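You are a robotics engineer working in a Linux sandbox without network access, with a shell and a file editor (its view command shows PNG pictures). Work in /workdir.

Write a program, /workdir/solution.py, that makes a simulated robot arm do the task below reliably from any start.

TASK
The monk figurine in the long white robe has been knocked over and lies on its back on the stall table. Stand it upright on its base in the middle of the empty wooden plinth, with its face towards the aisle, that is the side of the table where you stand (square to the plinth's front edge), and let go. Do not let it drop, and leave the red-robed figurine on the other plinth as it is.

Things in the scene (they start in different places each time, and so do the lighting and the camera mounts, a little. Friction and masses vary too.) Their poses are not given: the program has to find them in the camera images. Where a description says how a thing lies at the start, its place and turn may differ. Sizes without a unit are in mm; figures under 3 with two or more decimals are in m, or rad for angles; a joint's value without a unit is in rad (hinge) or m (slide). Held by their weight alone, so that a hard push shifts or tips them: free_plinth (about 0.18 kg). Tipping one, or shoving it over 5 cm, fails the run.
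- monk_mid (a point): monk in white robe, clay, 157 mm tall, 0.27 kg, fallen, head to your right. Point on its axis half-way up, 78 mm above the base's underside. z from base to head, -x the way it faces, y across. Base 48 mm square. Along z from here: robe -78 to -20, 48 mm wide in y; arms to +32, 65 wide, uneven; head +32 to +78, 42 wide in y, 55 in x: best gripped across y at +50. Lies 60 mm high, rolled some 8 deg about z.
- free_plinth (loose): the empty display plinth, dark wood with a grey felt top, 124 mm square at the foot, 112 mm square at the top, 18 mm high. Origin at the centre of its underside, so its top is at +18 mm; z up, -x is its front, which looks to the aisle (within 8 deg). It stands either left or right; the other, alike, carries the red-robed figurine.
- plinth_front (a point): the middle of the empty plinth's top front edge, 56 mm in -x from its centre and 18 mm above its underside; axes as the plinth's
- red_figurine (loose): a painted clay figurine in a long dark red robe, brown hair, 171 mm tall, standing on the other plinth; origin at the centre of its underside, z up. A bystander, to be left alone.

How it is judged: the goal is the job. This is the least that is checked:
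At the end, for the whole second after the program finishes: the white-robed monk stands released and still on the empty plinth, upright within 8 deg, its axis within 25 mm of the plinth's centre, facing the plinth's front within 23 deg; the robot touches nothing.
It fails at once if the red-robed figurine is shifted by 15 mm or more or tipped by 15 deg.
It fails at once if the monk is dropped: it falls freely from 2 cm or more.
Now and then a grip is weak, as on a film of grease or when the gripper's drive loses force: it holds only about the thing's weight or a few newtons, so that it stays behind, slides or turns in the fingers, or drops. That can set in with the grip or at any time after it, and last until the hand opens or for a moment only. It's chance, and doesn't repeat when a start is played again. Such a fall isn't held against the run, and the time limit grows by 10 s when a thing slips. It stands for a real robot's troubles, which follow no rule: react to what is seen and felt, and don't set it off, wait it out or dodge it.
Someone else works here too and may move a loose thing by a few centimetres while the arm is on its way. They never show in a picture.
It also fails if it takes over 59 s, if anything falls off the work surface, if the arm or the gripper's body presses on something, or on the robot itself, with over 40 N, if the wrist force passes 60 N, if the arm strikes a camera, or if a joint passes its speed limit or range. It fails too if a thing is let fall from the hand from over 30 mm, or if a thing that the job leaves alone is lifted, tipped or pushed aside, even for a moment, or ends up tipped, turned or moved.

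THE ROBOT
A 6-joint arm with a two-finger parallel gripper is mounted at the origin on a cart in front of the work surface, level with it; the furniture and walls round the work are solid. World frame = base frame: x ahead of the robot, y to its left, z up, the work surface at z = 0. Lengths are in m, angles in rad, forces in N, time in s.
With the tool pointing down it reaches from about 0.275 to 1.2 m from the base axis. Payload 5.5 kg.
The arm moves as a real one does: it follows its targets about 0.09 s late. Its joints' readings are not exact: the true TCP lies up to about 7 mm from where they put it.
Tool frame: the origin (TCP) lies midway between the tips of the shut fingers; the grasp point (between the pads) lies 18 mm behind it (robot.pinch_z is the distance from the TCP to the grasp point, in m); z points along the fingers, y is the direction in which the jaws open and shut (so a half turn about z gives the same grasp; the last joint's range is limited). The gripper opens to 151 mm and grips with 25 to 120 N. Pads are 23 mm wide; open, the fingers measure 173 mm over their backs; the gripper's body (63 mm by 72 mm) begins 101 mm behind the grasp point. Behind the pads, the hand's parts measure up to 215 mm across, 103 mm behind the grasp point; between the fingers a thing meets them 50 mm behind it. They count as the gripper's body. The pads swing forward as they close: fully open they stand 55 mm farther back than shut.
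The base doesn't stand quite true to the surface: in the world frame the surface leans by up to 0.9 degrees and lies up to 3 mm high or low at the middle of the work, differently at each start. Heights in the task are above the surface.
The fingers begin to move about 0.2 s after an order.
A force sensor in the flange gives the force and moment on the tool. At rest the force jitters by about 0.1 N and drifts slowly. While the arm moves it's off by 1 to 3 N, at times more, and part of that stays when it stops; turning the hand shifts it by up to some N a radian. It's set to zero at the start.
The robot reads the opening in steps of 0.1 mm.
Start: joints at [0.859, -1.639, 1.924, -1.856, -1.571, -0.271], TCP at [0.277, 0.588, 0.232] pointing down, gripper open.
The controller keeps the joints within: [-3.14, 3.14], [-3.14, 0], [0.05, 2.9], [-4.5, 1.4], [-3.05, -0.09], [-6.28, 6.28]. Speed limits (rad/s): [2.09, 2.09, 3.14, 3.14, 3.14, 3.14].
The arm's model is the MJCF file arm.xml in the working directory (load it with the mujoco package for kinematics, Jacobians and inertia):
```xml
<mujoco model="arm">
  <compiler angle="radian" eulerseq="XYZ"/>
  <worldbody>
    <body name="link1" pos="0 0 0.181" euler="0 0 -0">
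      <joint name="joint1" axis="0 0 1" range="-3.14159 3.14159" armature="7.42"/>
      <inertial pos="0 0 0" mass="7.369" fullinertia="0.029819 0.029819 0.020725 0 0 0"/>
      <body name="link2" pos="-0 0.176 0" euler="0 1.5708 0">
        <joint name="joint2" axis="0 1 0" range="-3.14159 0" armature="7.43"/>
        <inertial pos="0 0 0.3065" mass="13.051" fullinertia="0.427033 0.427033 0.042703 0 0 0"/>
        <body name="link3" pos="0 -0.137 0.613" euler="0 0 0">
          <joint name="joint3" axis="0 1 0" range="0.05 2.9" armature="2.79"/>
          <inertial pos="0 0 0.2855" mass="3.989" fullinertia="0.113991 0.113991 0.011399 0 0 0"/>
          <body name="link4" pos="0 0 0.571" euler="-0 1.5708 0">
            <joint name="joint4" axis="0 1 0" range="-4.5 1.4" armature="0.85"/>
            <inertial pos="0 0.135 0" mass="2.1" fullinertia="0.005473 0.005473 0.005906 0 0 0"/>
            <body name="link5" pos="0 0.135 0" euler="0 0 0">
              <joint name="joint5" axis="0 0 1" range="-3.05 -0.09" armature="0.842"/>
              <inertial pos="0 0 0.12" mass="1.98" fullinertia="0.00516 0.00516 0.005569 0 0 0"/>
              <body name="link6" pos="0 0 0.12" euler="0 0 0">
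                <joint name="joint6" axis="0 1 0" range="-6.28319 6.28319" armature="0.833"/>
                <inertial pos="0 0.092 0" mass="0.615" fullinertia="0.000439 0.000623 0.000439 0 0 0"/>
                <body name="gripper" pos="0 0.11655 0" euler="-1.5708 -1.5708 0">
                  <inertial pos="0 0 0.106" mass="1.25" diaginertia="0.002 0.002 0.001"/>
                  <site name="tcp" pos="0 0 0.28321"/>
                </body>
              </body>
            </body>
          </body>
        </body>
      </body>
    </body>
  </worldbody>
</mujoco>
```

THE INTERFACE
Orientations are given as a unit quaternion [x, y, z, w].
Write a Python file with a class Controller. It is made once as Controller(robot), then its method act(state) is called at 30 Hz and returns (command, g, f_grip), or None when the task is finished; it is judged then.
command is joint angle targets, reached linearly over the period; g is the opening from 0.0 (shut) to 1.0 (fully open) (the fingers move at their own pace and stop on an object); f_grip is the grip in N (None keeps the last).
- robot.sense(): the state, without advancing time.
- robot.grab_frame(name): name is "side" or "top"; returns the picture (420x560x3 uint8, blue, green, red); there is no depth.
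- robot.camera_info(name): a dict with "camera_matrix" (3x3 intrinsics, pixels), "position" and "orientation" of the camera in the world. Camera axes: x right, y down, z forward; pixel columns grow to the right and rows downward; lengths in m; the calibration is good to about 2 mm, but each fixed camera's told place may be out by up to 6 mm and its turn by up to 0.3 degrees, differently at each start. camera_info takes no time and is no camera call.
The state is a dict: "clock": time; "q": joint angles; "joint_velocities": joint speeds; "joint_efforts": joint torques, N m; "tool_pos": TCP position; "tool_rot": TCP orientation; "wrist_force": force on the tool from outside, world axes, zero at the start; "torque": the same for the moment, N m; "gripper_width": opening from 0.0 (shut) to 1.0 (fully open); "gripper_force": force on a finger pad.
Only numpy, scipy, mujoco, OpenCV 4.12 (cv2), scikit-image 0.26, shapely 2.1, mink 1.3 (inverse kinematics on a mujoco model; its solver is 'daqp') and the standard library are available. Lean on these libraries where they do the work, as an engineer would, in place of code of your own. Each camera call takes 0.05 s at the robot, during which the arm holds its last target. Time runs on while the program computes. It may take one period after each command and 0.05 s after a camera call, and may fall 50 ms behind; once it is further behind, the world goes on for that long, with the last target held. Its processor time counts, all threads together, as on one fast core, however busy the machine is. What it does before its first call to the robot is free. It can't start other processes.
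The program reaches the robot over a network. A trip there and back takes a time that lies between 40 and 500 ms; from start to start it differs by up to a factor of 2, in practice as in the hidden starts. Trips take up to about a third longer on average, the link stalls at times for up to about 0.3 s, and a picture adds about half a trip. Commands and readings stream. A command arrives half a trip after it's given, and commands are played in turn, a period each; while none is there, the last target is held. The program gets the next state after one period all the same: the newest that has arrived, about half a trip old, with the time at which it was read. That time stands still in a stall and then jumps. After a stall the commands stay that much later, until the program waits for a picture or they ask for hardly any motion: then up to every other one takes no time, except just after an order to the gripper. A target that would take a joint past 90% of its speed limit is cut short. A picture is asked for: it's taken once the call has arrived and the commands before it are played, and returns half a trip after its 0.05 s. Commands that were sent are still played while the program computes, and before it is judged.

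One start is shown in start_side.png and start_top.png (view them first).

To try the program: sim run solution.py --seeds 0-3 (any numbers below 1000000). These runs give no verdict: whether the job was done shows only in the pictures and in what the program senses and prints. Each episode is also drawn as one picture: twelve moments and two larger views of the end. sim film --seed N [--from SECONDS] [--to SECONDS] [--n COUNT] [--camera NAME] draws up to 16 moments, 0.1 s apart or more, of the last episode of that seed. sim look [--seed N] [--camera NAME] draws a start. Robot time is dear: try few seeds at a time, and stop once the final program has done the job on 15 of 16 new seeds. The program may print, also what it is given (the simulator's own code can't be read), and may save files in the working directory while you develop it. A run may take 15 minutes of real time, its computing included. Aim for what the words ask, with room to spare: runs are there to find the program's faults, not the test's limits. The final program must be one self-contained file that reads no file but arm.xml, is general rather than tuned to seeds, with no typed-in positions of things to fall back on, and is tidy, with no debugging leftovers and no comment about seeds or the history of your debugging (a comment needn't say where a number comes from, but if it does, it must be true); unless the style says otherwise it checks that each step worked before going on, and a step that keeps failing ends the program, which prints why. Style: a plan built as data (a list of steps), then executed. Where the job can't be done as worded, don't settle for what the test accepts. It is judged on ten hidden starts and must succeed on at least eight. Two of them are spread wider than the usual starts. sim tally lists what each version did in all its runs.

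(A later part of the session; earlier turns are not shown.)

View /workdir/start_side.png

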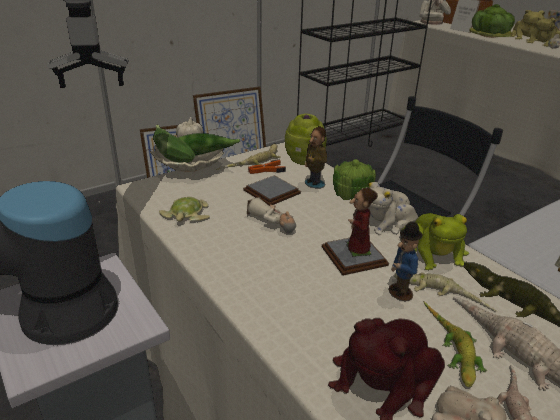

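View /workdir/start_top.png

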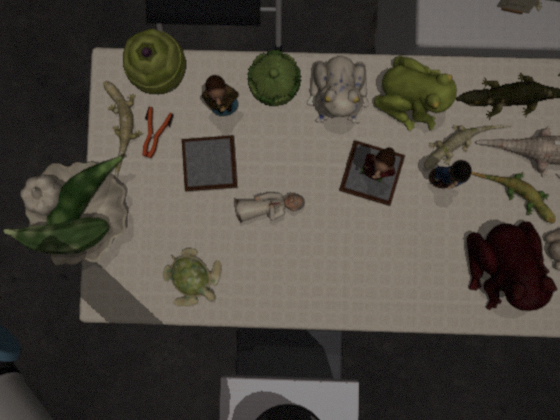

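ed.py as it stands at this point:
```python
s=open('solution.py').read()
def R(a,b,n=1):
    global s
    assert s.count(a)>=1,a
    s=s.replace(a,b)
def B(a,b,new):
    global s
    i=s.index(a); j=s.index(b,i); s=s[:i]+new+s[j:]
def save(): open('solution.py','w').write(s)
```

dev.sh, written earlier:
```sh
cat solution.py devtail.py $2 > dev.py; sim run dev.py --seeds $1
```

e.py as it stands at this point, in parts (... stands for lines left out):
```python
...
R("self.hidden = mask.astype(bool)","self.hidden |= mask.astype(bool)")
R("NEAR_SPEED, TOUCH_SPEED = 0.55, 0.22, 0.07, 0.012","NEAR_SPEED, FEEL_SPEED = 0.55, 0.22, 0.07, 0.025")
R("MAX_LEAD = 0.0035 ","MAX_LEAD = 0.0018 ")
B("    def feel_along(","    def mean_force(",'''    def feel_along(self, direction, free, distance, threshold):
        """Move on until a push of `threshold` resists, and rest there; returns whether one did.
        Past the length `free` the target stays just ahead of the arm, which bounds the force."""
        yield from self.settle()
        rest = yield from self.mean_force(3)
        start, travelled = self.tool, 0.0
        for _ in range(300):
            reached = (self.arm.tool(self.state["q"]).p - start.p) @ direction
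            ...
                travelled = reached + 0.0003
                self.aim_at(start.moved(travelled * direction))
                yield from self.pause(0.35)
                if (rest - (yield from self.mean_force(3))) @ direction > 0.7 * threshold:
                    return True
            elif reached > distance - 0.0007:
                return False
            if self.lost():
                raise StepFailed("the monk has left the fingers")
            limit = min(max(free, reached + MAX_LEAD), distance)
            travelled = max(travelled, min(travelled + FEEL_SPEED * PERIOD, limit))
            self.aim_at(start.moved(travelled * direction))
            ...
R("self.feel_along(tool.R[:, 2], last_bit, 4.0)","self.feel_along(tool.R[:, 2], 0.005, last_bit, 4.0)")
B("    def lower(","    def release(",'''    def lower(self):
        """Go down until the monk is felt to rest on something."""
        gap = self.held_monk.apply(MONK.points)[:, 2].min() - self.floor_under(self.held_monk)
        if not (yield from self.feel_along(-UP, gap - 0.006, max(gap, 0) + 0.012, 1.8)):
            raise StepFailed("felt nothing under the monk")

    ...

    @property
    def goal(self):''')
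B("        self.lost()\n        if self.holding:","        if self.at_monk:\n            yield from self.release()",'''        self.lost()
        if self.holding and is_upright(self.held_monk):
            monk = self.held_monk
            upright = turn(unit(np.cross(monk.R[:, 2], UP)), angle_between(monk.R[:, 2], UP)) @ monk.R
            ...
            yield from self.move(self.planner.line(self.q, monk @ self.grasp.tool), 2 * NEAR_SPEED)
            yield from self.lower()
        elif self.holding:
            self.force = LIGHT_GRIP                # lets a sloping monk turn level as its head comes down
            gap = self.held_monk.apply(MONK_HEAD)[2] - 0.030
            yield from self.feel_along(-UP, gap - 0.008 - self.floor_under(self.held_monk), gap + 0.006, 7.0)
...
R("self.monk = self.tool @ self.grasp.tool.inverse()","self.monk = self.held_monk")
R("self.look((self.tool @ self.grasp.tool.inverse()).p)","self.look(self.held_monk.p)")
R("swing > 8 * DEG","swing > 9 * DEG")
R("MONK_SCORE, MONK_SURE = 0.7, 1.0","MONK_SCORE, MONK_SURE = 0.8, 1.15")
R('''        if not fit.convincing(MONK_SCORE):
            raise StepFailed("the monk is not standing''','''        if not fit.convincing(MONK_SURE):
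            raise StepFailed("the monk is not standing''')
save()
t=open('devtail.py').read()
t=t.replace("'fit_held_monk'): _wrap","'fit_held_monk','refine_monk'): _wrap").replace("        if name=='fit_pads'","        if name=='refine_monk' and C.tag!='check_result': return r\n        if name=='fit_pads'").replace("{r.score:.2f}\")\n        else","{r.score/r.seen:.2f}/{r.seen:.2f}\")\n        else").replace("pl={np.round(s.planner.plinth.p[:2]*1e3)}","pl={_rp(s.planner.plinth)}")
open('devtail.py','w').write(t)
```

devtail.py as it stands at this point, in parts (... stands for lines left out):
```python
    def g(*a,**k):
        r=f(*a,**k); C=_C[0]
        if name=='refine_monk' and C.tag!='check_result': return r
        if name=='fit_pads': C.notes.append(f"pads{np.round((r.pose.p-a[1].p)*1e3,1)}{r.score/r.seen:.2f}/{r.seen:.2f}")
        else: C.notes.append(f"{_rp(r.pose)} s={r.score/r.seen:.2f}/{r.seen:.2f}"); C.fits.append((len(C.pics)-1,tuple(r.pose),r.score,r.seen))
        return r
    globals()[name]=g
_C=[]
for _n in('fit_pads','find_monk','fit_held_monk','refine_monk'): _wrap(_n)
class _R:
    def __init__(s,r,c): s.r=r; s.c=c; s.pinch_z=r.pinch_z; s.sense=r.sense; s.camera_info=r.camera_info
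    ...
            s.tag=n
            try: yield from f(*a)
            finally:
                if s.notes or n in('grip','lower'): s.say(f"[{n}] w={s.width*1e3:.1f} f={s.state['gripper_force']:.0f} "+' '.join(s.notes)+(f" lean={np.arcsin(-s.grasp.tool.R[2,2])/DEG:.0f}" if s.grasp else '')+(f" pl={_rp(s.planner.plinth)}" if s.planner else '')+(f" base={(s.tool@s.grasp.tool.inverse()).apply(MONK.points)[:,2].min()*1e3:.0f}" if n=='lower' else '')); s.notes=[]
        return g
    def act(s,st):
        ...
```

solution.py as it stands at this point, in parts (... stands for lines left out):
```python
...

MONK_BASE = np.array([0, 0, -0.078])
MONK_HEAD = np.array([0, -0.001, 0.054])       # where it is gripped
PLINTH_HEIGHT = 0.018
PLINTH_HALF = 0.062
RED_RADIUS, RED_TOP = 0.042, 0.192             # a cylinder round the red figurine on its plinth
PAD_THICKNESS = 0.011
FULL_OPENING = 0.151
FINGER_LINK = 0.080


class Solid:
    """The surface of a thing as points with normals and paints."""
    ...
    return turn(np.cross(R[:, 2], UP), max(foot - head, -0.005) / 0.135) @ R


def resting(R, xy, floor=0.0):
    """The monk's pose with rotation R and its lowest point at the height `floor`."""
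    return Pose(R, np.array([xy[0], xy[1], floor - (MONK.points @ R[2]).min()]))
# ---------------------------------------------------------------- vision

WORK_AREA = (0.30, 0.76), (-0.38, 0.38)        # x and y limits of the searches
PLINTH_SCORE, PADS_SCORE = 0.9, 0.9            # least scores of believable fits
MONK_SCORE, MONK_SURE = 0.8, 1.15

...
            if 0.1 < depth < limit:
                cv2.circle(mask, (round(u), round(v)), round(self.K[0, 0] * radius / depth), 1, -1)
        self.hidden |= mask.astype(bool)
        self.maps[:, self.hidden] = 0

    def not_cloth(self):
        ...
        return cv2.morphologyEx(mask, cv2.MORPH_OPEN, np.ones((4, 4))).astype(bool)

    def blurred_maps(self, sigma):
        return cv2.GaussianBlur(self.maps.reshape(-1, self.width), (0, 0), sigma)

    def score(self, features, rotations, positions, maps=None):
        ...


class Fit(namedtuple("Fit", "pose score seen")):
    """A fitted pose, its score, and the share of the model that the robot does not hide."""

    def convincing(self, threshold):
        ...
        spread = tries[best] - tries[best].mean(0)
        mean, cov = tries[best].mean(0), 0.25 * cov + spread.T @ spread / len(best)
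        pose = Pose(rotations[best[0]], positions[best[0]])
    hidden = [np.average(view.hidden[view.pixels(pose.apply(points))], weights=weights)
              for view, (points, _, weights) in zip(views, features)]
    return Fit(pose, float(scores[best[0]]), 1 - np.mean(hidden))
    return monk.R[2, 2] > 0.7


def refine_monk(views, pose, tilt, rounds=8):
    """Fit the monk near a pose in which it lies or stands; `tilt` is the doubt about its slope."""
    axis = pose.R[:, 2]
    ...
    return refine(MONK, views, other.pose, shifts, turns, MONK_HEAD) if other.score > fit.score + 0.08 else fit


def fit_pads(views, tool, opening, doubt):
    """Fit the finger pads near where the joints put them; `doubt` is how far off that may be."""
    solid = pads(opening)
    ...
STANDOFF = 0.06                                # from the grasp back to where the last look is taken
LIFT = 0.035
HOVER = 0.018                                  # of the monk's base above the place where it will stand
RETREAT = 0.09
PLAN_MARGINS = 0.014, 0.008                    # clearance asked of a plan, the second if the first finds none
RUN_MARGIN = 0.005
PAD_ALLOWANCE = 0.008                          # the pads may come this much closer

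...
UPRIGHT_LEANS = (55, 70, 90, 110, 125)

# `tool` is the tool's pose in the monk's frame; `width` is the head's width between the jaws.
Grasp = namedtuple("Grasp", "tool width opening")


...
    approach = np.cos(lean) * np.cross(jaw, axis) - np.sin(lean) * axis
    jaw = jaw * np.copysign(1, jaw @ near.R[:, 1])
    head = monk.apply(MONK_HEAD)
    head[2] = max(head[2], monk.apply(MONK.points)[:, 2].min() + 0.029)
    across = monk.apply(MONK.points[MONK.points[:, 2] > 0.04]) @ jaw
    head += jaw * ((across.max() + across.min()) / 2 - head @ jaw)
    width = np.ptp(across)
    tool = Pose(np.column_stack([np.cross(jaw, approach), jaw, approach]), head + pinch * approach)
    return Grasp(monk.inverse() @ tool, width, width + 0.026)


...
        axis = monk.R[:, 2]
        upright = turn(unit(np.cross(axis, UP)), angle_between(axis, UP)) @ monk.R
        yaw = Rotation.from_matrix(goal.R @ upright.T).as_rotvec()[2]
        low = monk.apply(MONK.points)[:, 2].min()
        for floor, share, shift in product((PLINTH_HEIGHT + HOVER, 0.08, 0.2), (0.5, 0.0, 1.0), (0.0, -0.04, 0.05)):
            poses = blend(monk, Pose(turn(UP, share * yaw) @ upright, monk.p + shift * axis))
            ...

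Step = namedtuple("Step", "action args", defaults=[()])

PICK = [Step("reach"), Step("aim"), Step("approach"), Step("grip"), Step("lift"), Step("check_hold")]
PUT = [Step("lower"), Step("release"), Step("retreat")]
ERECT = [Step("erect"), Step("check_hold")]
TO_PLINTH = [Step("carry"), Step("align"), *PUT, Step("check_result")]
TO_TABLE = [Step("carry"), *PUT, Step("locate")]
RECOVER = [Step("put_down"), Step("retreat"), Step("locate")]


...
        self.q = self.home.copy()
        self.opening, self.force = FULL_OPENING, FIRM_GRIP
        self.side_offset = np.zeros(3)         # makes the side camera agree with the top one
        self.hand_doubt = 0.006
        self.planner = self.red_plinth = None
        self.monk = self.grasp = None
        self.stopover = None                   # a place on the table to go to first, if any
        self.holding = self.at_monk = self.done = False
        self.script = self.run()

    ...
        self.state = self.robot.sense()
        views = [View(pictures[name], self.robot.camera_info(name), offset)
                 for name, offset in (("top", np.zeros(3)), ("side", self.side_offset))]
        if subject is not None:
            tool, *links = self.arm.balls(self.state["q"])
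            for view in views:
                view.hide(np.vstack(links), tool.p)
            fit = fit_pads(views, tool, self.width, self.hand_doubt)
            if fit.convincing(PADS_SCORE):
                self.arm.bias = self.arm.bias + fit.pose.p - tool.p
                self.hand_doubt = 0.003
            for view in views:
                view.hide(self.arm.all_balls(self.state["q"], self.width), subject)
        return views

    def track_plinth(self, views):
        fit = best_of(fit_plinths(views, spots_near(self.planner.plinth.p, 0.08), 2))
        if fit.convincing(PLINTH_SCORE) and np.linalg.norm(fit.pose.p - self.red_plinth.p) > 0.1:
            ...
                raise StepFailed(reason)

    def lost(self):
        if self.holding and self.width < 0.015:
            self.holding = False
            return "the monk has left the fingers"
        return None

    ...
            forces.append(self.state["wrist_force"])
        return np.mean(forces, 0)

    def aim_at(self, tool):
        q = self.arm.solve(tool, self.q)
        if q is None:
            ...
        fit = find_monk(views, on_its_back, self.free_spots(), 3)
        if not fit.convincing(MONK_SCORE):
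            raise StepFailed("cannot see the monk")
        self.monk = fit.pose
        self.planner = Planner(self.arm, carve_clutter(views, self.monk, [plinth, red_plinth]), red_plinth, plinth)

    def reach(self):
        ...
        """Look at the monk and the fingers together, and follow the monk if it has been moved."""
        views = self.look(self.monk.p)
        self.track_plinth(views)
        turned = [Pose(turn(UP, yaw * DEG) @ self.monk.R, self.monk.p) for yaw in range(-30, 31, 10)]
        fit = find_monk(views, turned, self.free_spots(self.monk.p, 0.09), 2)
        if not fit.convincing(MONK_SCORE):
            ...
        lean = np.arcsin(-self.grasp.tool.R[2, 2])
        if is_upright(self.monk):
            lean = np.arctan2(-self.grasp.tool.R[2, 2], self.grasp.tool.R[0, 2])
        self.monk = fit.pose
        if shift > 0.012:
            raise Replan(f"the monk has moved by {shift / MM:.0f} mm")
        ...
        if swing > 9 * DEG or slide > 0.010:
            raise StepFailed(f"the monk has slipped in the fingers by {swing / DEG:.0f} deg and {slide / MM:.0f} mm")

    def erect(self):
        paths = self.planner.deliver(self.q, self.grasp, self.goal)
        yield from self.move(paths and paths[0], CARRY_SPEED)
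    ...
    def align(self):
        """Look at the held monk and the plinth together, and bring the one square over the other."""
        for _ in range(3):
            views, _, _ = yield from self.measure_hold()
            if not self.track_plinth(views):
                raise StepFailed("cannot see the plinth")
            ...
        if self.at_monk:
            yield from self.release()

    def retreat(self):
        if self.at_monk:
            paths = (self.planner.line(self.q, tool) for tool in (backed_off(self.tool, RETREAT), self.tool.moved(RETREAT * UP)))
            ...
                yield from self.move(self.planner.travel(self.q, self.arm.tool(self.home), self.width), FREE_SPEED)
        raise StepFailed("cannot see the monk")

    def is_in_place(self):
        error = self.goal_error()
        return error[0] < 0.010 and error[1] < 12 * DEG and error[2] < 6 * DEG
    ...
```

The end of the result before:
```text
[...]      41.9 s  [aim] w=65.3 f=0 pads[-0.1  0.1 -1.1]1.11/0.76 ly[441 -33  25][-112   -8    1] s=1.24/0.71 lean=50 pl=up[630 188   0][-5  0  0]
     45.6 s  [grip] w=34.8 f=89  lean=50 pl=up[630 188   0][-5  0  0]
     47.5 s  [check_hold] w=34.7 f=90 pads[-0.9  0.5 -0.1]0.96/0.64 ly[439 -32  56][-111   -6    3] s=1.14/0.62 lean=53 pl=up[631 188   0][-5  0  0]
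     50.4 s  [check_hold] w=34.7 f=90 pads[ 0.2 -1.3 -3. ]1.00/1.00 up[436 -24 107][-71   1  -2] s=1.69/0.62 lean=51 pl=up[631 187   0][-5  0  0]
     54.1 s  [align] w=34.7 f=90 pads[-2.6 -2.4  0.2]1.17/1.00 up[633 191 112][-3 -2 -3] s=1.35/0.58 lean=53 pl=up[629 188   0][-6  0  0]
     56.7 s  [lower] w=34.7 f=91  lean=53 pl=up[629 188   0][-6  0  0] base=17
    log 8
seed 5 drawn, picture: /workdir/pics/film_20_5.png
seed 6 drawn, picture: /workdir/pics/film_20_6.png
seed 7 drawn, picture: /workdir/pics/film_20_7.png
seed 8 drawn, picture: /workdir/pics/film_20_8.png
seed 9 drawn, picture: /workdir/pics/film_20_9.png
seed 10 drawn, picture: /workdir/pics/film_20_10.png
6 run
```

```bash
cd /workdir; python lg.py s 8 '[1,2,3,4,5,6,7,8,9,10]'; cp a.png b.png; python lg.py s 5 '[1,2,3,4,5]'; python lg.py t 8 8 14.5 4
```

View /workdir/b.png

View /workdir/a.png

```text
import 0.8777179718017578
import 0.8892092704772949
import 0.8427152633666992
approach 8.06 [419.2 -72.1   9.1] [418.6 -73.2  10.2] [0.1 1.2 0.3] [-2.27  0.92  0.06] 65.6 0
approach 8.2 [419.2 -71.9   9. ] [418.7 -73.2  10.2] [0.2 1.2 0.8] [-2.27  0.91  0.08] 65.6 0
approach 8.32 [419.4 -71.7   8.7] [419.1 -72.5   9.4] [0.7 1.3 0.7] [-2.3   0.91  0.07] 65.6 0
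approach 8.46 [419.8 -70.7   7.8] [419.2 -71.9   9. ] [0.8 1.3 0.5] [-2.28  0.92  0.07] 65.6 0
approach 8.58 [419.8 -70.6   7.7] [419.3 -71.7   8.7] [0.4 1.  0.9] [-2.27  0.92  0.07] 65.6 0
approach 8.72 [420.2 -69.7   6.9] [419.7 -70.8   7.9] [0.1 0.7 1. ] [-2.25  0.92  0.08] 65.6 0
approach 8.85 [420.2 -69.7   6.9] [419.8 -70.7   7.7] [-1.  -0.   2.1] [-2.11  1.05  0.24] 65.6 1
approach 8.98 [419.9 -70.4   7.5] [420.1 -70.5   7.3] [-9.7 -6.6 18.3] [0.56 1.97 2.11] 65.6 9
approach 9.12 [419.9 -70.4   7.5] [420.2 -70.6   7.2] [-12.3  -6.8  22.6] [1.63 2.26 2.83] 65.6 11
approach 9.26 [419.9 -70.4   7.5] [419.9 -70.7   7.6] [-3.8 -1.6  6.1] [-1.39  1.53  0.98] 65.6 3
approach 9.37 [419.9 -70.4   7.5] [419.9 -70.7   7.6] [-2.8 -1.8  5.3] [-1.61  1.36  0.74] 65.6 3
approach 9.52 [419.6 -71.1   8.2] [419.9 -70.7   7.6] [-2.9 -1.8  5.4] [-1.63  1.36  0.74] 65.6 3
approach 9.66 [419.  -72.4   9.4] [419.9 -70.7   7.6] [-2.3 -1.3  4.3] [-1.76  1.29  0.63] 65.6 2
approach 9.78 [418.7 -73.1  10.1] [419.6 -71.    8. ] [0.1 1.1 0.4] [-2.22  0.94  0.1 ] 65.6 0
grip 9.93 [418.7 -73.2  10.1] [419.1 -72.2   9.2] [0.  1.2 0.1] [-2.26  0.92  0.06] 65.6 0
grip 10.05 [418.7 -73.2  10.1] [418.8 -73.   10. ] [0.2 1.3 0.1] [-2.27  0.92  0.06] 65.6 0
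grip 10.19 [418.7 -73.2  10.1] [418.7 -73.2  10.1] [0.5 1.5 0.3] [-2.26  0.92  0.06] 65.6 0
grip 10.32 [418.7 -73.2  10.1] [418.7 -73.2  10.1] [0.4 1.7 0.1] [-2.27  0.92  0.05] 59.2 0
grip 10.45 [418.7 -73.2  10.1] [418.7 -73.1  10.3] [-9.4 -3.8 27.7] [4.05 0.57 2.2 ] 38.4 22
grip 10.59 [418.7 -73.2  10.1] [419.  -73.7  10.7] [-9.3 -2.4 29.9] [4.84 0.32 2.19] 34.1 91
lift 10.72 [418.7 -73.2  10.2] [419.  -73.7  10.7] [-9.3 -2.3 30. ] [4.83 0.31 2.19] 34.1 91
lift 10.86 [418.7 -73.2  11.7] [419.  -73.7  10.8] [-9.2 -2.6 29.8] [4.82 0.31 2.19] 34.1 91
lift 10.99 [418.7 -73.2  17.1] [419.  -73.7  10.8] [-8.1 -2.3 27.1] [4.04 0.34 1.89] 34.1 91
lift 11.12 [418.7 -73.2  25.4] [418.8 -73.5  11.5] [-0.2  0.7 -0.4] [-2.57  1.1   0.06] 33.8 91
lift 11.25 [418.7 -73.2  34.1] [418.6 -73.1  15.8] [ 0.4  1.6 -2.8] [-2.96  1.22  0.06] 33.8 91
lift 11.39 [418.7 -73.2  41.3] [418.6 -73.1  24. ] [ 0.4  1.6 -3.4] [-3.35  1.39  0.08] 33.8 92
lift 11.53 [418.7 -73.2  44.7] [418.6 -73.2  32.6] [ 0.4  1.3 -2.9] [-3.21  1.33  0.08] 33.8 92
lift 11.65 [418.7 -73.2  45.1] [418.7 -73.2  39.7] [ 0.5  1.4 -2.7] [-3.16  1.31  0.08] 33.8 92
check_hold 11.78 [418.7 -73.2  45.1] [418.7 -73.3  44. ] [ 0.6  1.7 -2.5] [-3.16  1.32  0.07] 33.8 92
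put_down 12.9 [418.7 -73.2  45.1] [418.6 -73.1  45. ] [ 0.4  1.5 -3. ] [-3.23  1.34  0.08] 33.8 92
put_down 12.96 [418.7 -73.2  44.3] [418.6 -73.1  45. ] [ 0.6  1.6 -3. ] [-3.23  1.35  0.08] 33.8 92
put_down 13.17 [418.7 -73.2  43.2] [418.6 -73.1  45. ] [ 0.6  1.4 -3. ] [-3.24  1.34  0.08] 33.8 92
put_down 13.28 [418.7 -73.2  43.2] [418.6 -73.1  45. ] [ 0.6  1.6 -2.9] [-3.24  1.35  0.07] 33.8 92
put_down 13.43 [418.7 -73.2  42.4] [418.6 -73.2  43.7] [ 0.5  1.4 -3.3] [-3.31  1.37  0.08] 33.8 92
put_down 13.57 [418.7 -73.2  41.3] [418.6 -73.1  43.1] [ 0.3  1.6 -2.8] [-3.25  1.35  0.09] 33.8 92
put_down 13.69 [418.7 -73.2  41.3] [418.6 -73.1  43.1] [ 0.5  1.6 -2.4] [-3.21  1.34  0.09] 33.8 92
put_down 13.83 [418.7 -73.2  40.8] [418.6 -73.2  41.9] [ 0.7  1.2 -2.6] [-3.27  1.35  0.08] 33.8 92
release 13.97 [418.7 -73.2  40.8] [418.6 -73.1  41.2] [ 0.6  1.2 -2.4] [-3.25  1.34  0.1 ] 33.8 92
release 14.08 [418.7 -73.2  40.8] [418.6 -73.1  40.8] [ 0.5  1.3 -2.6] [-3.27  1.35  0.09] 33.8 92
release 14.22 [418.7 -73.2  40.8] [418.6 -73.2  40.7] [ 0.6  1.3 -2.6] [-3.25  1.34  0.08] 33.8 92
release 14.37 [418.7 -73.2  40.8] [418.7 -73.1  40.7] [0.2 1.4 0.5] [-2.27  0.9   0.06] 44.1 0
release 14.49 [418.7 -73.2  40.8] [418.7 -73.2  40.8] [0.5 1.4 0.6] [-2.27  0.92  0.07] 64.1 0
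```

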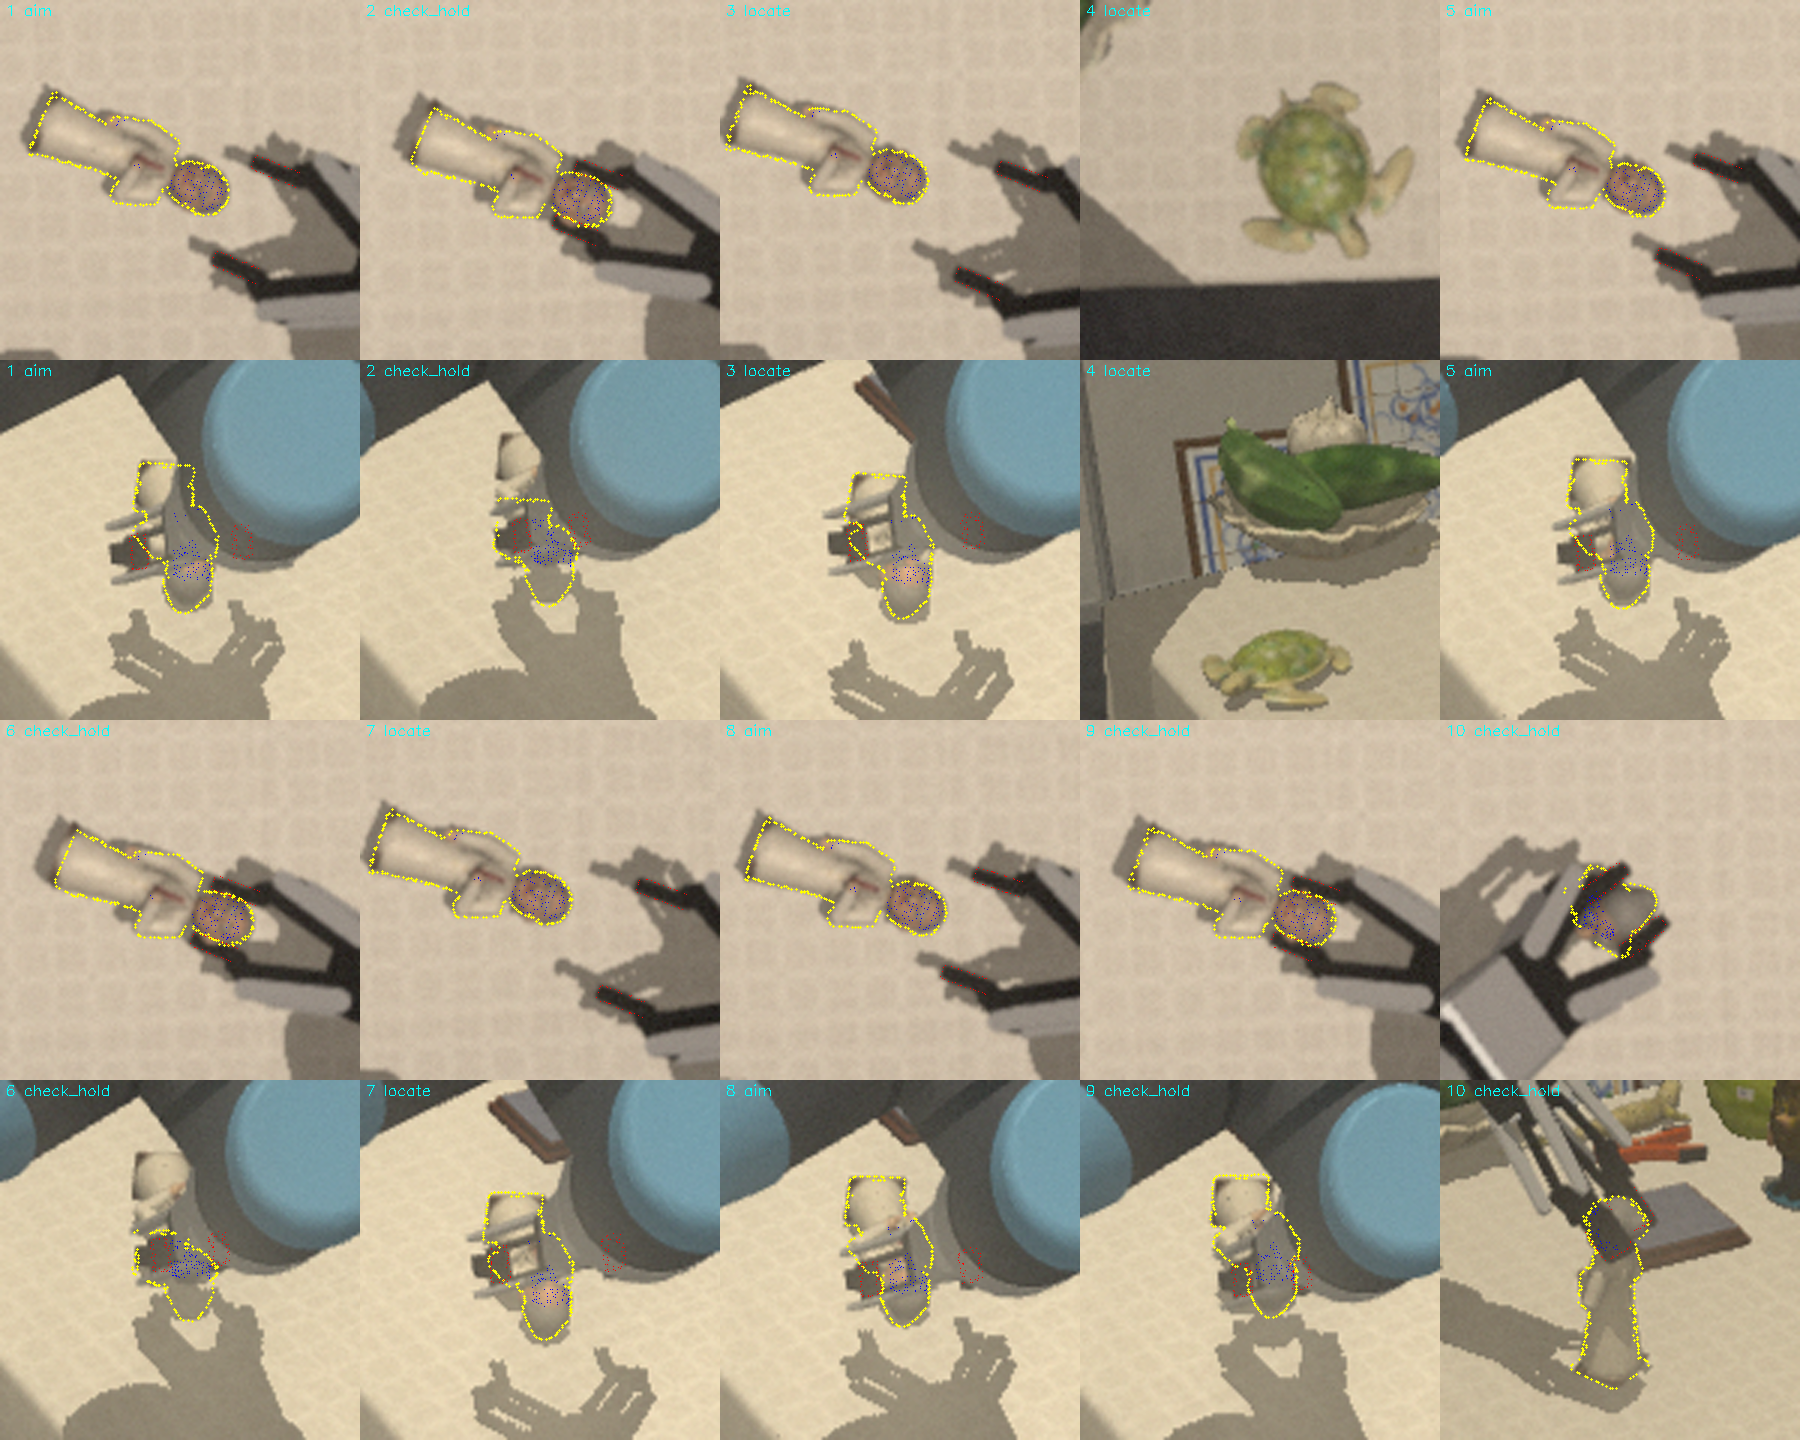

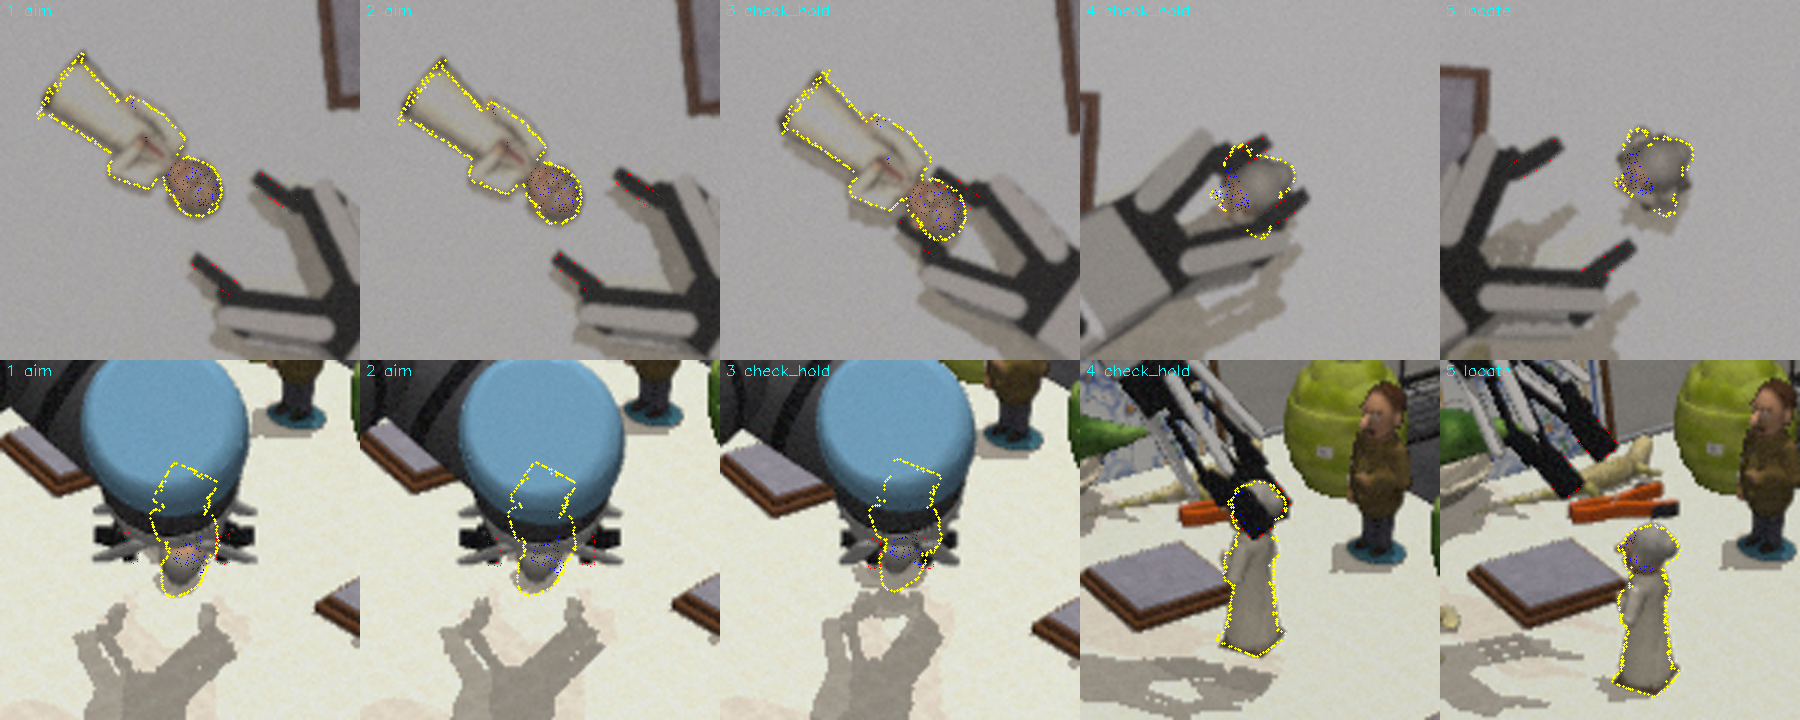

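```bash
cd /workdir; cat > e.py <<'E'
from ed import *
R("self.maps[:, self.hidden] = 0","self.maps[:, self.hidden] = NEUTRAL")
R("PLINTH_SCORE, PADS_SCORE","NEUTRAL = 0.6                                  # what a pixel gives, about, under a correct fit\nPLINTH_SCORE, PADS_SCORE")
R("cv2.GaussianBlur(self.maps.reshape(-1, self.width), (0, 0), sigma)","cv2.GaussianBlur((self.maps * ~self.hidden).reshape(-1, self.width), (0, 0), sigma)")
R('''"""A fitted pose, its score, and the share''','''"""A fitted pose, the score of its visible part, and the share''')
B("    hidden = [np.average(","\n\ndef scan",'''    hidden, total = np.mean([(weights @ view.hidden[view.pixels(pose.apply(points))], weights.sum())
                             for view, (points, _, weights) in zip(views, features)], 0)
    return Fit(pose, scores[best[0]] - NEUTRAL * hidden, 1 - hidden / total)
''')
B("def refine_monk(","def fit_pads",'''def refine_monk(views, pose, tilt=0.7 * DEG, rounds=8):
    """Fit the monk near a pose in which it lies or stands; `tilt` is the doubt about its slope."""
    axis = pose.R[:, 2]
    if is_upright(pose):
        turns = [tilt * X, tilt * Y, 15 * DEG * UP]
    else:
        turns = [6 * DEG * UP, 10 * DEG * axis, tilt * np.cross(axis, UP)]
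    return refine(MONK, views, pose, np.diag([5, 5, 3]) * MM, turns, rounds=rounds)


def find_monk(views, poses, spots, keep, tilt=0.7 * DEG):
    fits = [refine_monk(views, pose, tilt, 5) for pose in scan(MONK, views, poses, spots, keep)]
    return refine_monk(views, best_of(fits).pose, tilt)


def find_monk_anyhow(views, spots):
    """Find the monk after a fall: lying on any side, or standing on the table or a plinth."""
    down = [resting(lying(heading * DEG, roll * DEG), (0, 0))
            for heading in range(0, 360, 15) for roll in range(0, 360, 90)]
    up = [resting(turn(UP, yaw * DEG), (0, 0), floor) for yaw in range(0, 360, 45) for floor in (0, PLINTH_HEIGHT)]
    return best_of([find_monk(views, down, spots, 6, 3 * DEG), find_monk(views, up, spots, 3)])


def track_monk(views, pose, spots):
    """Find the monk again, allowing only for its having been slid over the table."""
    turned = [Pose(turn(UP, yaw * DEG) @ pose.R, pose.p) for yaw in range(-30, 31, 10)]
    return best_of(refine(MONK, views, start, [4 * MM * X, 4 * MM * Y], 5 * DEG * UP)
                   for start in [pose] + scan(MONK, views, turned, spots, 2))


def fit_held_monk(views, expected, jaw_axis):
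    """Fit the monk in the fingers, where it may have swung about the jaw axis or slid along the pads."""
    head, axis = expected.apply(MONK_HEAD), expected.R[:, 2]
    across = np.cross(jaw_axis, axis)
    shifts = [3 * MM * axis, 2 * MM * across, MM * jaw_axis]
    turns = [4 * DEG * jaw_axis, 4 * DEG * axis, DEG * across]
    swung = [turn(jaw_axis, swing * DEG) @ expected.R for swing in (-40, -25, -12, 12, 25, 40)]
    starts = [Pose(R, head - R @ MONK_HEAD) for R in swung] + [expected.moved(-0.012 * axis)]
    fit = refine(MONK, views, expected, shifts, turns, MONK_HEAD)
    other = best_of(refine(MONK, views, start, shifts, turns, MONK_HEAD, 3) for start in starts)
    return refine(MONK, views, other.pose, shifts, turns, MONK_HEAD) if other.score > fit.score else fit


''')
R("MONK_SCORE, MONK_SURE = 0.8, 1.15","MONK_SCORE = 0.8")
R("        self.hand_doubt = 0.006\n","        self.hand_doubt = 0.006\n        self.sure_score = None                 # a clear sighting's score in this light\n")
R("        self.monk = fit.pose\n        self.planner = Planner","        self.monk, self.sure_score = fit.pose, min(0.85 * fit.score, 1.15)\n        self.planner = Planner")
B("        if subject is not None:\n            tool, *links","        return views\n",'''        if subject is not None:
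            self.calibrate_hand(views)
            for view in views:
                view.hide(self.arm.all_balls(self.state["q"], self.width), subject)
''')
R("    def track_plinth(",'''    def calibrate_hand(self, views):
        """Correct the arm's bias from the views that have the finger pads in plain sight."""
        tool, *links = self.arm.balls(self.state["q"])
        tips = tool.apply(pad_balls(self.width)[:, :3])
        for view in views:
            view.hide(np.vstack(links), tool.p)
        clear = [view for view in views if view.hidden[view.pixels(tips)].mean() < 0.3
                 and angle_between(tool.p - view.pose.p, tool.R[:, 2]) > 27 * DEG]
        fit = clear and fit_pads(clear, tool, self.width, self.hand_doubt)
        if fit and fit.convincing(PADS_SCORE):
            shift = fit.pose.p - tool.p
            if len(clear) == 1:
                ray = unit(tool.p - clear[0].pose.p)
                shift -= ray * (shift @ ray)
            else:
                self.hand_doubt = 0.003
            self.arm.bias = self.arm.bias + shift

    def track_plinth(''')
R("monk.apply(MONK.points)[:, 2].min() + 0.029","lowest(monk) + 0.031")
R("def resting(",'''def lowest(monk):
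    return (MONK.points @ monk.R[2]).min() + monk.p[2]


def resting(''')
R("low = monk.apply(MONK.points)[:, 2].min()","low = lowest(monk)")
R("self.held_monk.apply(MONK.points)[:, 2].min()","lowest(self.held_monk)")
R('"tool width opening")','"tool lean width opening")')
R("Grasp(monk.inverse() @ tool, width,","Grasp(monk.inverse() @ tool, lean, width,")
B("        turned = [Pose(turn(UP, yaw * DEG) @ self.monk.R","    def erect(self):",'''        fit = track_monk(views, self.monk, self.free_spots(self.monk.p, 0.09))
        if not fit.convincing(MONK_SCORE):
            raise StepFailed("the monk is not where it was")
        shift = np.linalg.norm(fit.pose.apply(MONK_HEAD) - self.monk.apply(MONK_HEAD))
        self.monk = fit.pose
        if shift > 0.010:
            raise Replan(f"the monk has moved by {shift / MM:.0f} mm")
        self.grasp = head_grasp(self.monk, self.grasp.lean, self.tool, self.robot.pinch_z)
        yield

    def approach(self):
        """Slide the open fingers round the head, feeling for the table over the last bit."""
        tool, last_bit = self.monk @ self.grasp.tool, 0.008
        rest = yield from self.mean("wrist_force", 2)
        poses = [self.tool] + [backed_off(tool, back) for back in np.linspace(STANDOFF - 0.015, last_bit, 4)]
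        self.at_monk = True
        yield from self.move(self.planner.follow(self.q, poses), NEAR_SPEED,
                             lambda: np.linalg.norm(self.state["wrist_force"] - rest) > 8 and "the fingers hit something")
        if (yield from self.feel_along(tool.R[:, 2], 0.004, last_bit, rest, 4.0)):
            yield from self.move(self.planner.line(self.q, backed_off(self.tool, 0.009)), NEAR_SPEED)
            yield from self.settle()

    def grip(self):
        self.opening, self.force = 0.0, FIRM_GRIP
        self.empty_torque = yield from self.mean("torque", 3)
        widths = {}

        def stopped():
            widths[self.state["clock"]] = self.width
            recent = list(widths.values())[-4:]
            return len(recent) == 4 and np.ptp(recent) < 0.5 * MM and self.width < self.grasp.opening - 0.004

        yield from self.wait_for_fingers(stopped)
        if not -0.016 < self.width - self.grasp.width < 0.008:
            raise StepFailed(f"the fingers closed to {self.width / MM:.0f} mm, which is not the head")
        self.check_force()
        self.grasp = self.grasp._replace(tool=self.monk.inverse() @ self.tool)
        self.grip_height = self.arm.tool(self.q).p[2] - self.arm.bias[2]
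        self.holding = True

    def check_force(self):
        if self.state["gripper_force"] < 0.3 * FIRM_GRIP:
            raise StepFailed(f"the grip is only {self.state['gripper_force']:.0f} N")

    def lift(self):
        """Lift the monk a little.  A lying one that droops in the fingers shows in the wrist's moment."""
        yield from self.move(self.planner.line(self.q, self.tool.moved(lift_height(self.monk) * UP)), 2 * NEAR_SPEED)
        yield from self.settle()
        felt = (yield from self.mean("torque", 3)) - self.empty_torque
        self.check_grip()
        self.check_force()
        flange = backed_off(self.tool, TOOL_LENGTH).p
        expected = np.cross(self.held_monk.apply(MONK_CENTRE) - flange, -MONK_WEIGHT * UP)
        if not is_upright(self.monk) and felt @ expected < 0.6 * expected @ expected:
            raise StepFailed("the monk's weight did not come up with the hand")

    def measure_hold(self):
        """See how the monk sits in the fingers, and return the views."""
        yield from self.settle()
        views = self.look(self.held_monk.p)
        self.check_grip()
        tool = self.arm.tool(self.state["q"])
        fit = fit_held_monk(views, tool @ self.grasp.tool.inverse(), tool.R[:, 1])
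        if not fit.convincing(MONK_SCORE):
            raise StepFailed("cannot see the monk in the fingers")
        self.monk = fit.pose
        self.grasp = self.grasp._replace(tool=fit.pose.inverse() @ tool)
        return views

    def check_hold(self):
        self.track_plinth((yield from self.measure_hold()))
        self.check_force()
        pinch = backed_off(self.grasp.tool, self.robot.pinch_z).p
        if pinch[2] - MONK_HEAD[2] > 0.015:
            raise StepFailed("the monk is sliding out of the fingers")

''')
R("views, _, _ = yield from self.measure_hold()","views = yield from self.measure_hold()")
R("PLINTH_HEIGHT = 0.018","MONK_CENTRE = np.array([0, 0, -0.008])\nMONK_WEIGHT = 0.27 * 9.81\nPLINTH_HEIGHT = 0.018")
R("FINGER_LINK = 0.080\n","FINGER_LINK = 0.080\nTOOL_LENGTH = 0.283\n")
R("        self.monk = self.grasp = None\n","        self.monk = self.grasp = None\n        self.empty_torque = self.grip_height = None\n")
R('''    def feel_along(self, direction, free, distance, threshold):
        """Move on until a push of `threshold` resists, and rest there; returns whether one did.''','''    def feel_along(self, direction, free, distance, rest, threshold):
        """Move on until the force is `threshold` above `rest`, and stay there; returns whether it was.''')
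R('''        yield from self.settle()
        rest = yield from self.mean_force(3)
        start, travelled''','''        start, travelled''')
R("(yield from self.mean_force(3))",'(yield from self.mean("wrist_force", 3))')
R('''            if self.lost():
                raise StepFailed("the monk has left the fingers")
            limit''','''            self.check_grip()
            limit''')
R('''    def feel_along(''','''    def check_grip(self):
        if reason := self.lost():
            raise StepFailed(reason)

    def feel_along(''')
B("    def mean_force(","    def aim_at(",'''    def mean(self, key, count):
        readings = []
        for _ in range(count):
            yield
            readings.append(self.state[key])
        return np.mean(readings, 0)

''')
R('''        if not (yield from self.feel_along(-UP, gap - 0.006, max(gap, 0) + 0.012, 1.8)):''','''        yield from self.settle()
        rest = yield from self.mean("wrist_force", 3)
        if not (yield from self.feel_along(-UP, gap - 0.005, max(gap, 0) + 0.014, rest, 1.8)):''')
B("            self.force = LIGHT_GRIP ","        if self.at_monk:\n            yield from self.release()",'''            self.force = LIGHT_GRIP                # lets a drooping monk turn level as its head comes down
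            yield from self.settle()
            gap = self.tool.p[2] - self.arm.bias[2] - self.grip_height
            rest = yield from self.mean("wrist_force", 3)
            yield from self.feel_along(-UP, gap - 0.005, gap, rest, 10.0)
''')
R('''Step("lift"), Step("check_hold")]''','''Step("lift")]''')
R('''RECOVER = [Step("put_down"), Step("retreat"), Step("locate")]''','''RECOVER = [Step("put_down"), Step("retreat", (LOOKOUT,)), Step("locate")]''')
R('''PUT = [Step("lower"), Step("release"), Step("retreat")]\n''','''PUT = [Step("lower"), Step("release")]\n''')
R('''*PUT, Step("check_result")''','''*PUT, Step("retreat"), Step("check_result")''')
R('''*PUT, Step("locate")''','''*PUT, Step("retreat", (LOOKOUT,)), Step("locate")''')
R("RETREAT = 0.09\n","RETREAT = 0.09\nLOOKOUT = 0.12                                 # a further rise that takes the hand out of the side view\n")
B("    def retreat(","    def is_in_place",'''    def retreat(self, rise=0.0):
        if self.at_monk:
            tool = self.tool
            ways = [blend(tool, back) + (blend(back, back.moved(rise * UP))[1:] if rise else [])
                    for back in (backed_off(tool, RETREAT), tool.moved(RETREAT * UP))]
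            path = self.planner.first_clear(self.q, ways, self.opening)
            yield from self.move(self.planner.first_clear(self.q, ways) if path is None else path, CARRY_SPEED)
        self.at_monk = False

    def locate(self):
        """Find the monk however it has come to rest; if the arm hides it, take the arm away."""
        yield from self.settle()
        views = self.look(self.monk.p)
        fit = find_monk_anyhow(views, self.free_spots(self.monk.p, 0.2))
        if not fit.convincing(self.sure_score) or fit.seen < (0.8 if is_upright(fit.pose) else 0.6):
            yield from self.move(self.planner.travel(self.q, self.arm.tool(self.home), self.opening), FREE_SPEED)
            yield from self.settle()
            views = self.look()
            fit = find_monk_anyhow(views, self.free_spots())
            if not fit.convincing(MONK_SCORE):
                raise StepFailed("cannot see the monk")
        self.track_plinth(views)
        self.monk = fit.pose
        self.done = self.is_in_place()

''')
R("fit.convincing(MONK_SURE)","fit.convincing(self.sure_score)")
R('''        if self.holding and self.width < 0.015:
            self.holding = False''','''        if self.holding and self.width < 0.015:
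            self.monk = self.arm.tool(self.state["q"]) @ self.grasp.tool.inverse()
            self.holding = False''')
save()
t=open('devtail.py').read()
t=t.replace("'fit_held_monk','refine","'fit_held_monk','track_monk','refine").replace("if s.notes or n in('grip','lower')","if n=='lift': s.notes.append(f\"tq={np.linalg.norm(s.state['torque']-s.empty_torque):.2f}/{np.linalg.norm(np.cross(s.held_monk.apply(MONK_CENTRE)-backed_off(s.tool,TOOL_LENGTH).p,UP))*MONK_WEIGHT:.2f}\")\n                if s.notes or n in('grip','lower')")
t=t.replace("{r.score/r.seen:.2f}/{r.seen:.2f}\")\n        else","{r.score/r.seen:.2f}/{len(a[0])}v\")\n        else")
open('devtail.py','w').write(t)
E
python e.py; sh dev.sh 6; sh dev.sh 9-12
```

```text
seed 6: ran (23.04 s, 1.57 s of it while the program computed)
  peaks (forces smoothed over 0.04 s; joint_speed as a share of its limit): {'wrist_N': 6.62, 'joint_speed': 0.54}
  printed:
      0.7 s  [survey] w=151.0 f=0 ly[546  32  26][-129   -7    2] s=1.41/1.00 pl=up[557 232   0][-2  0  0]
      5.3 s  [aim] w=65.0 f=0 pads[-3.6  1.2 -0.4]1.17/1v ly[548  32  26][-129   -7    2] s=1.46/0.57 lean=50 pl=up[556 232   0][-2  0  0]
      8.6 s  [grip] w=35.1 f=91  lean=50 pl=up[556 232   0][-2  0  0]
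      9.7 s  [lift] w=35.1 f=92 tq=0.77/0.68 lean=50 pl=up[556 232   0][-2  0  0]
     12.5 s  [check_hold] w=35.1 f=92 pads[ 1.  -0.3 -3.8]1.53/2v up[546  35 110][-69   1  -1] s=1.88/0.63 lean=49 pl=up[556 231   0][-1  0  0]
     16.2 s  [align] w=35.1 f=92 pads[-2.5 -1.5  0.6]1.66/2v up[554 229 114][-2  0  1] s=1.47/0.68 lean=48 pl=up[556 232   0][-1  0  0]
     18.7 s  [lower] w=35.1 f=92  lean=48 pl=up[556 232   0][-1  0  0] base=19
     21.5 s  the monk stands 3 mm from the middle, turned 4 deg, leaning 1 deg
     21.5 s  [check_result] w=71.1 f=0 pads[-0.6 -1.  -0.9]1.88/2v up[560 231  95][-5  0 -1] s=1.55/1.00 lean=48 pl=up[557 232   0][-2  0  0]
    log 9
seed 6 drawn, picture: /workdir/pics/film_21_6.png
1 run
seed 9: ran (24.32 s, 1.76 s of it while the program computed)
  peaks (forces smoothed over 0.04 s; joint_speed as a share of its limit): {'wrist_N': 14.84, 'joint_speed': 0.55}; upsets: ['white_monk was moved 22 mm at 3.3 s']
  printed:
      0.7 s  [survey] w=151.0 f=0 ly[451  89  26][-108  -11    2] s=1.43/1.00 pl=up[628 -63   0][5 0 0]
      4.8 s  [aim] w=65.5 f=0 pads[ 3.9  4.6 -0.3]1.82/1v ly[431  78  26][-106  -11    2] s=1.50/0.77 lean=50 pl=up[628 -63   0][5 0 0]
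      4.8 s  aim failed: the monk has moved by 21 mm
      7.0 s  [aim] w=65.5 f=0 pads[-0.4 -0.1  1.6]1.80/1v ly[431  78  26][-106  -11    2] s=1.50/0.68 lean=50 pl=up[628 -63   0][5 0 0]
     10.2 s  [grip] w=35.0 f=91  lean=50 pl=up[628 -63   0][5 0 0]
     11.4 s  [lift] w=34.8 f=92 tq=1.00/0.68 lean=50 pl=up[628 -63   0][5 0 0]
     14.2 s  [check_hold] w=32.8 f=94 pads[ 2.3 -2.1 -0.3]1.46/2v up[437  72 114][-70  -1   2] s=1.90/0.70 lean=52 pl=up[628 -63   0][5 0 0]
     18.1 s  [align] w=32.8 f=94 pads[-3.5  2.2  0.6]1.62/2v up[626 -60 116][-2  2  1] s=1.51/0.67 lean=50 pl=up[628 -64   0][5 0 0]
     20.0 s  [lower] w=32.8 f=94  lean=50 pl=up[628 -64   0][5 0 0] base=22
     22.7 s  the monk stands 4 mm from the middle, turned 2 deg, leaning 1 deg
     22.7 s  [check_result] w=71.6 f=0 pads[ 0.   0.8 -1.7]2.21/1v up[631 -61  95][ 3  0 -1] s=1.46/1.00 lean=50 pl=up[627 -63   0][4 0 0]
    log 13
seed 10: ran (22.59 s, 1.63 s of it while the program computed)
  peaks (forces smoothed over 0.04 s; joint_speed as a share of its limit): {'wrist_N': 9.91, 'joint_speed': 0.55}
  printed:
      0.6 s  [survey] w=151.0 f=0 ly[437 -28  28][-114  -12    2] s=1.08/1.00 pl=up[631 188   0][-5  0  0]
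      5.5 s  [aim] w=65.6 f=0 pads[-1.9  6.1  0.2]1.43/1v ly[436 -27  28][-114  -12    2] s=1.25/0.60 lean=50 pl=up[631 188   0][-5  0  0]
      8.7 s  [grip] w=34.5 f=91  lean=50 pl=up[631 188   0][-5  0  0]
      9.8 s  [lift] w=34.4 f=92 tq=1.03/0.69 lean=50 pl=up[631 188   0][-5  0  0]
     12.4 s  [check_hold] w=34.4 f=93 pads[-0.4 -1.4 -1.8]0.99/2v up[437 -28 109][-68   1   0] s=1.52/0.66 lean=50 pl=up[631 188   0][-5  0  0]
     16.4 s  [align] w=32.3 f=96 pads[-2.2 -1.6  0.5]1.16/2v up[628 187 112][-10   5   1] s=1.33/0.59 lean=45 pl=up[629 188   0][-6  0  0]
     18.4 s  [lower] w=32.3 f=96  lean=45 pl=up[629 188   0][-6  0  0] base=20
     21.0 s  the monk stands 4 mm from the middle, turned 9 deg, leaning 0 deg
     21.0 s  [check_result] w=71.7 f=0 pads[-0.2 -1.5 -0.7]1.49/2v up[634 189  95][-14   0   0] s=1.24/1.00 lean=45 pl=up[630 187   0][-5  0  0]
    log 12
seed 11: ran (19.65 s, 1.61 s of it while the program computed)
  peaks (forces smoothed over 0.04 s; joint_speed as a share of its limit): {'wrist_N': 8.52, 'joint_speed': 0.55}
  printed:
      0.4 s  [survey] w=151.0 f=0 ly[ 504 -100   27][-89  -9   2] s=1.24/1.00 pl=up[628  65   0][-7  0  0]
      4.7 s  [aim] w=65.3 f=0 pads[-9.9  1.8 -0.1]1.91/1v ly[ 504 -100   27][-89  -9   2] s=1.18/0.84 lean=50 pl=up[628  64   0][-7  0  0]
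      7.6 s  [grip] w=34.6 f=91  lean=50 pl=up[628  64   0][-7  0  0]
      8.6 s  [lift] w=34.6 f=92 tq=0.81/0.69 lean=50 pl=up[628  64   0][-7  0  0]
     10.7 s  [check_hold] w=34.5 f=92 pads[-0.   1.4  1.5]1.44/2v up[ 506 -100  115][-59   1   1] s=1.52/0.60 lean=50 pl=up[627  64   0][-7  0  0]
     13.9 s  [align] w=34.5 f=92 pads[-2.4 -1.9 -2.1]1.57/2v up[623  63 113][-2  1  1] s=1.54/0.60 lean=49 pl=up[627  64   0][-6  0  0]
     15.9 s  [lower] w=34.5 f=93  lean=49 pl=up[627  64   0][-6  0  0] base=18
     18.1 s  the monk stands 3 mm from the middle, turned 1 deg, leaning 1 deg
     18.1 s  [check_result] w=71.3 f=0 pads[1.  0.1 1.9]1.76/2v up[630  64  96][-5 -1  0] s=1.48/1.00 lean=49 pl=up[627  64   0][-7  0  0]
    log 11
seed 12: ran (19.74 s, 1.57 s of it while the program computed)
  peaks (forces smoothed over 0.04 s; joint_speed as a share of its limit): {'wrist_N': 9.29, 'joint_speed': 0.55}
  printed:
      0.5 s  [survey] w=151.0 f=0 ly[566 -33  29][-112  -10    1] s=1.43/1.00 pl=up[ 657 -158    0][-5  0  0]
      4.8 s  [aim] w=65.4 f=0 pads[-5.3  6.3  1.4]2.07/1v ly[566 -33  29][-111  -10    1] s=1.51/0.60 lean=50 pl=up[ 657 -158    0][-5  0  0]
      7.7 s  [grip] w=34.7 f=92  lean=50 pl=up[ 657 -158    0][-5  0  0]
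      8.8 s  [lift] w=34.6 f=92 tq=1.08/0.70 lean=50 pl=up[ 657 -158    0][-5  0  0]
     10.9 s  [check_hold] w=34.6 f=93 pads[ 1.9  1.7 -3.7]1.67/2v up[568 -32 112][-58  -1   2] s=1.84/0.60 lean=52 pl=up[ 657 -158    0][-5  0  0]
     13.9 s  [align] w=34.6 f=93 pads[-1.1 -2.2 -1.3]1.69/2v up[ 656 -158  109][-9  2  1] s=1.35/0.58 lean=51 pl=up[ 657 -158    0][-5  0  0]
     16.0 s  [lower] w=34.6 f=93  lean=51 pl=up[ 657 -158    0][-5  0  0] base=19
     18.2 s  the monk stands 2 mm from the middle, turned 0 deg, leaning 1 deg
     18.2 s  [check_result] w=71.4 f=0 pads[ 1.   1.4 -0.3]2.11/2v up[ 657 -156   95][-5  0  1] s=1.28/0.97 lean=51 pl=up[ 657 -158    0][-5  0  0]
    log 10
seed 9 drawn, picture: /workdir/pics/film_25_9.png
seed 10 drawn, picture: /workdir/pics/film_25_10.png
seed 11 drawn, picture: /workdir/pics/film_25_11.png
seed 12 drawn, picture: /workdir/pics/film_25_12.png
4 run
```

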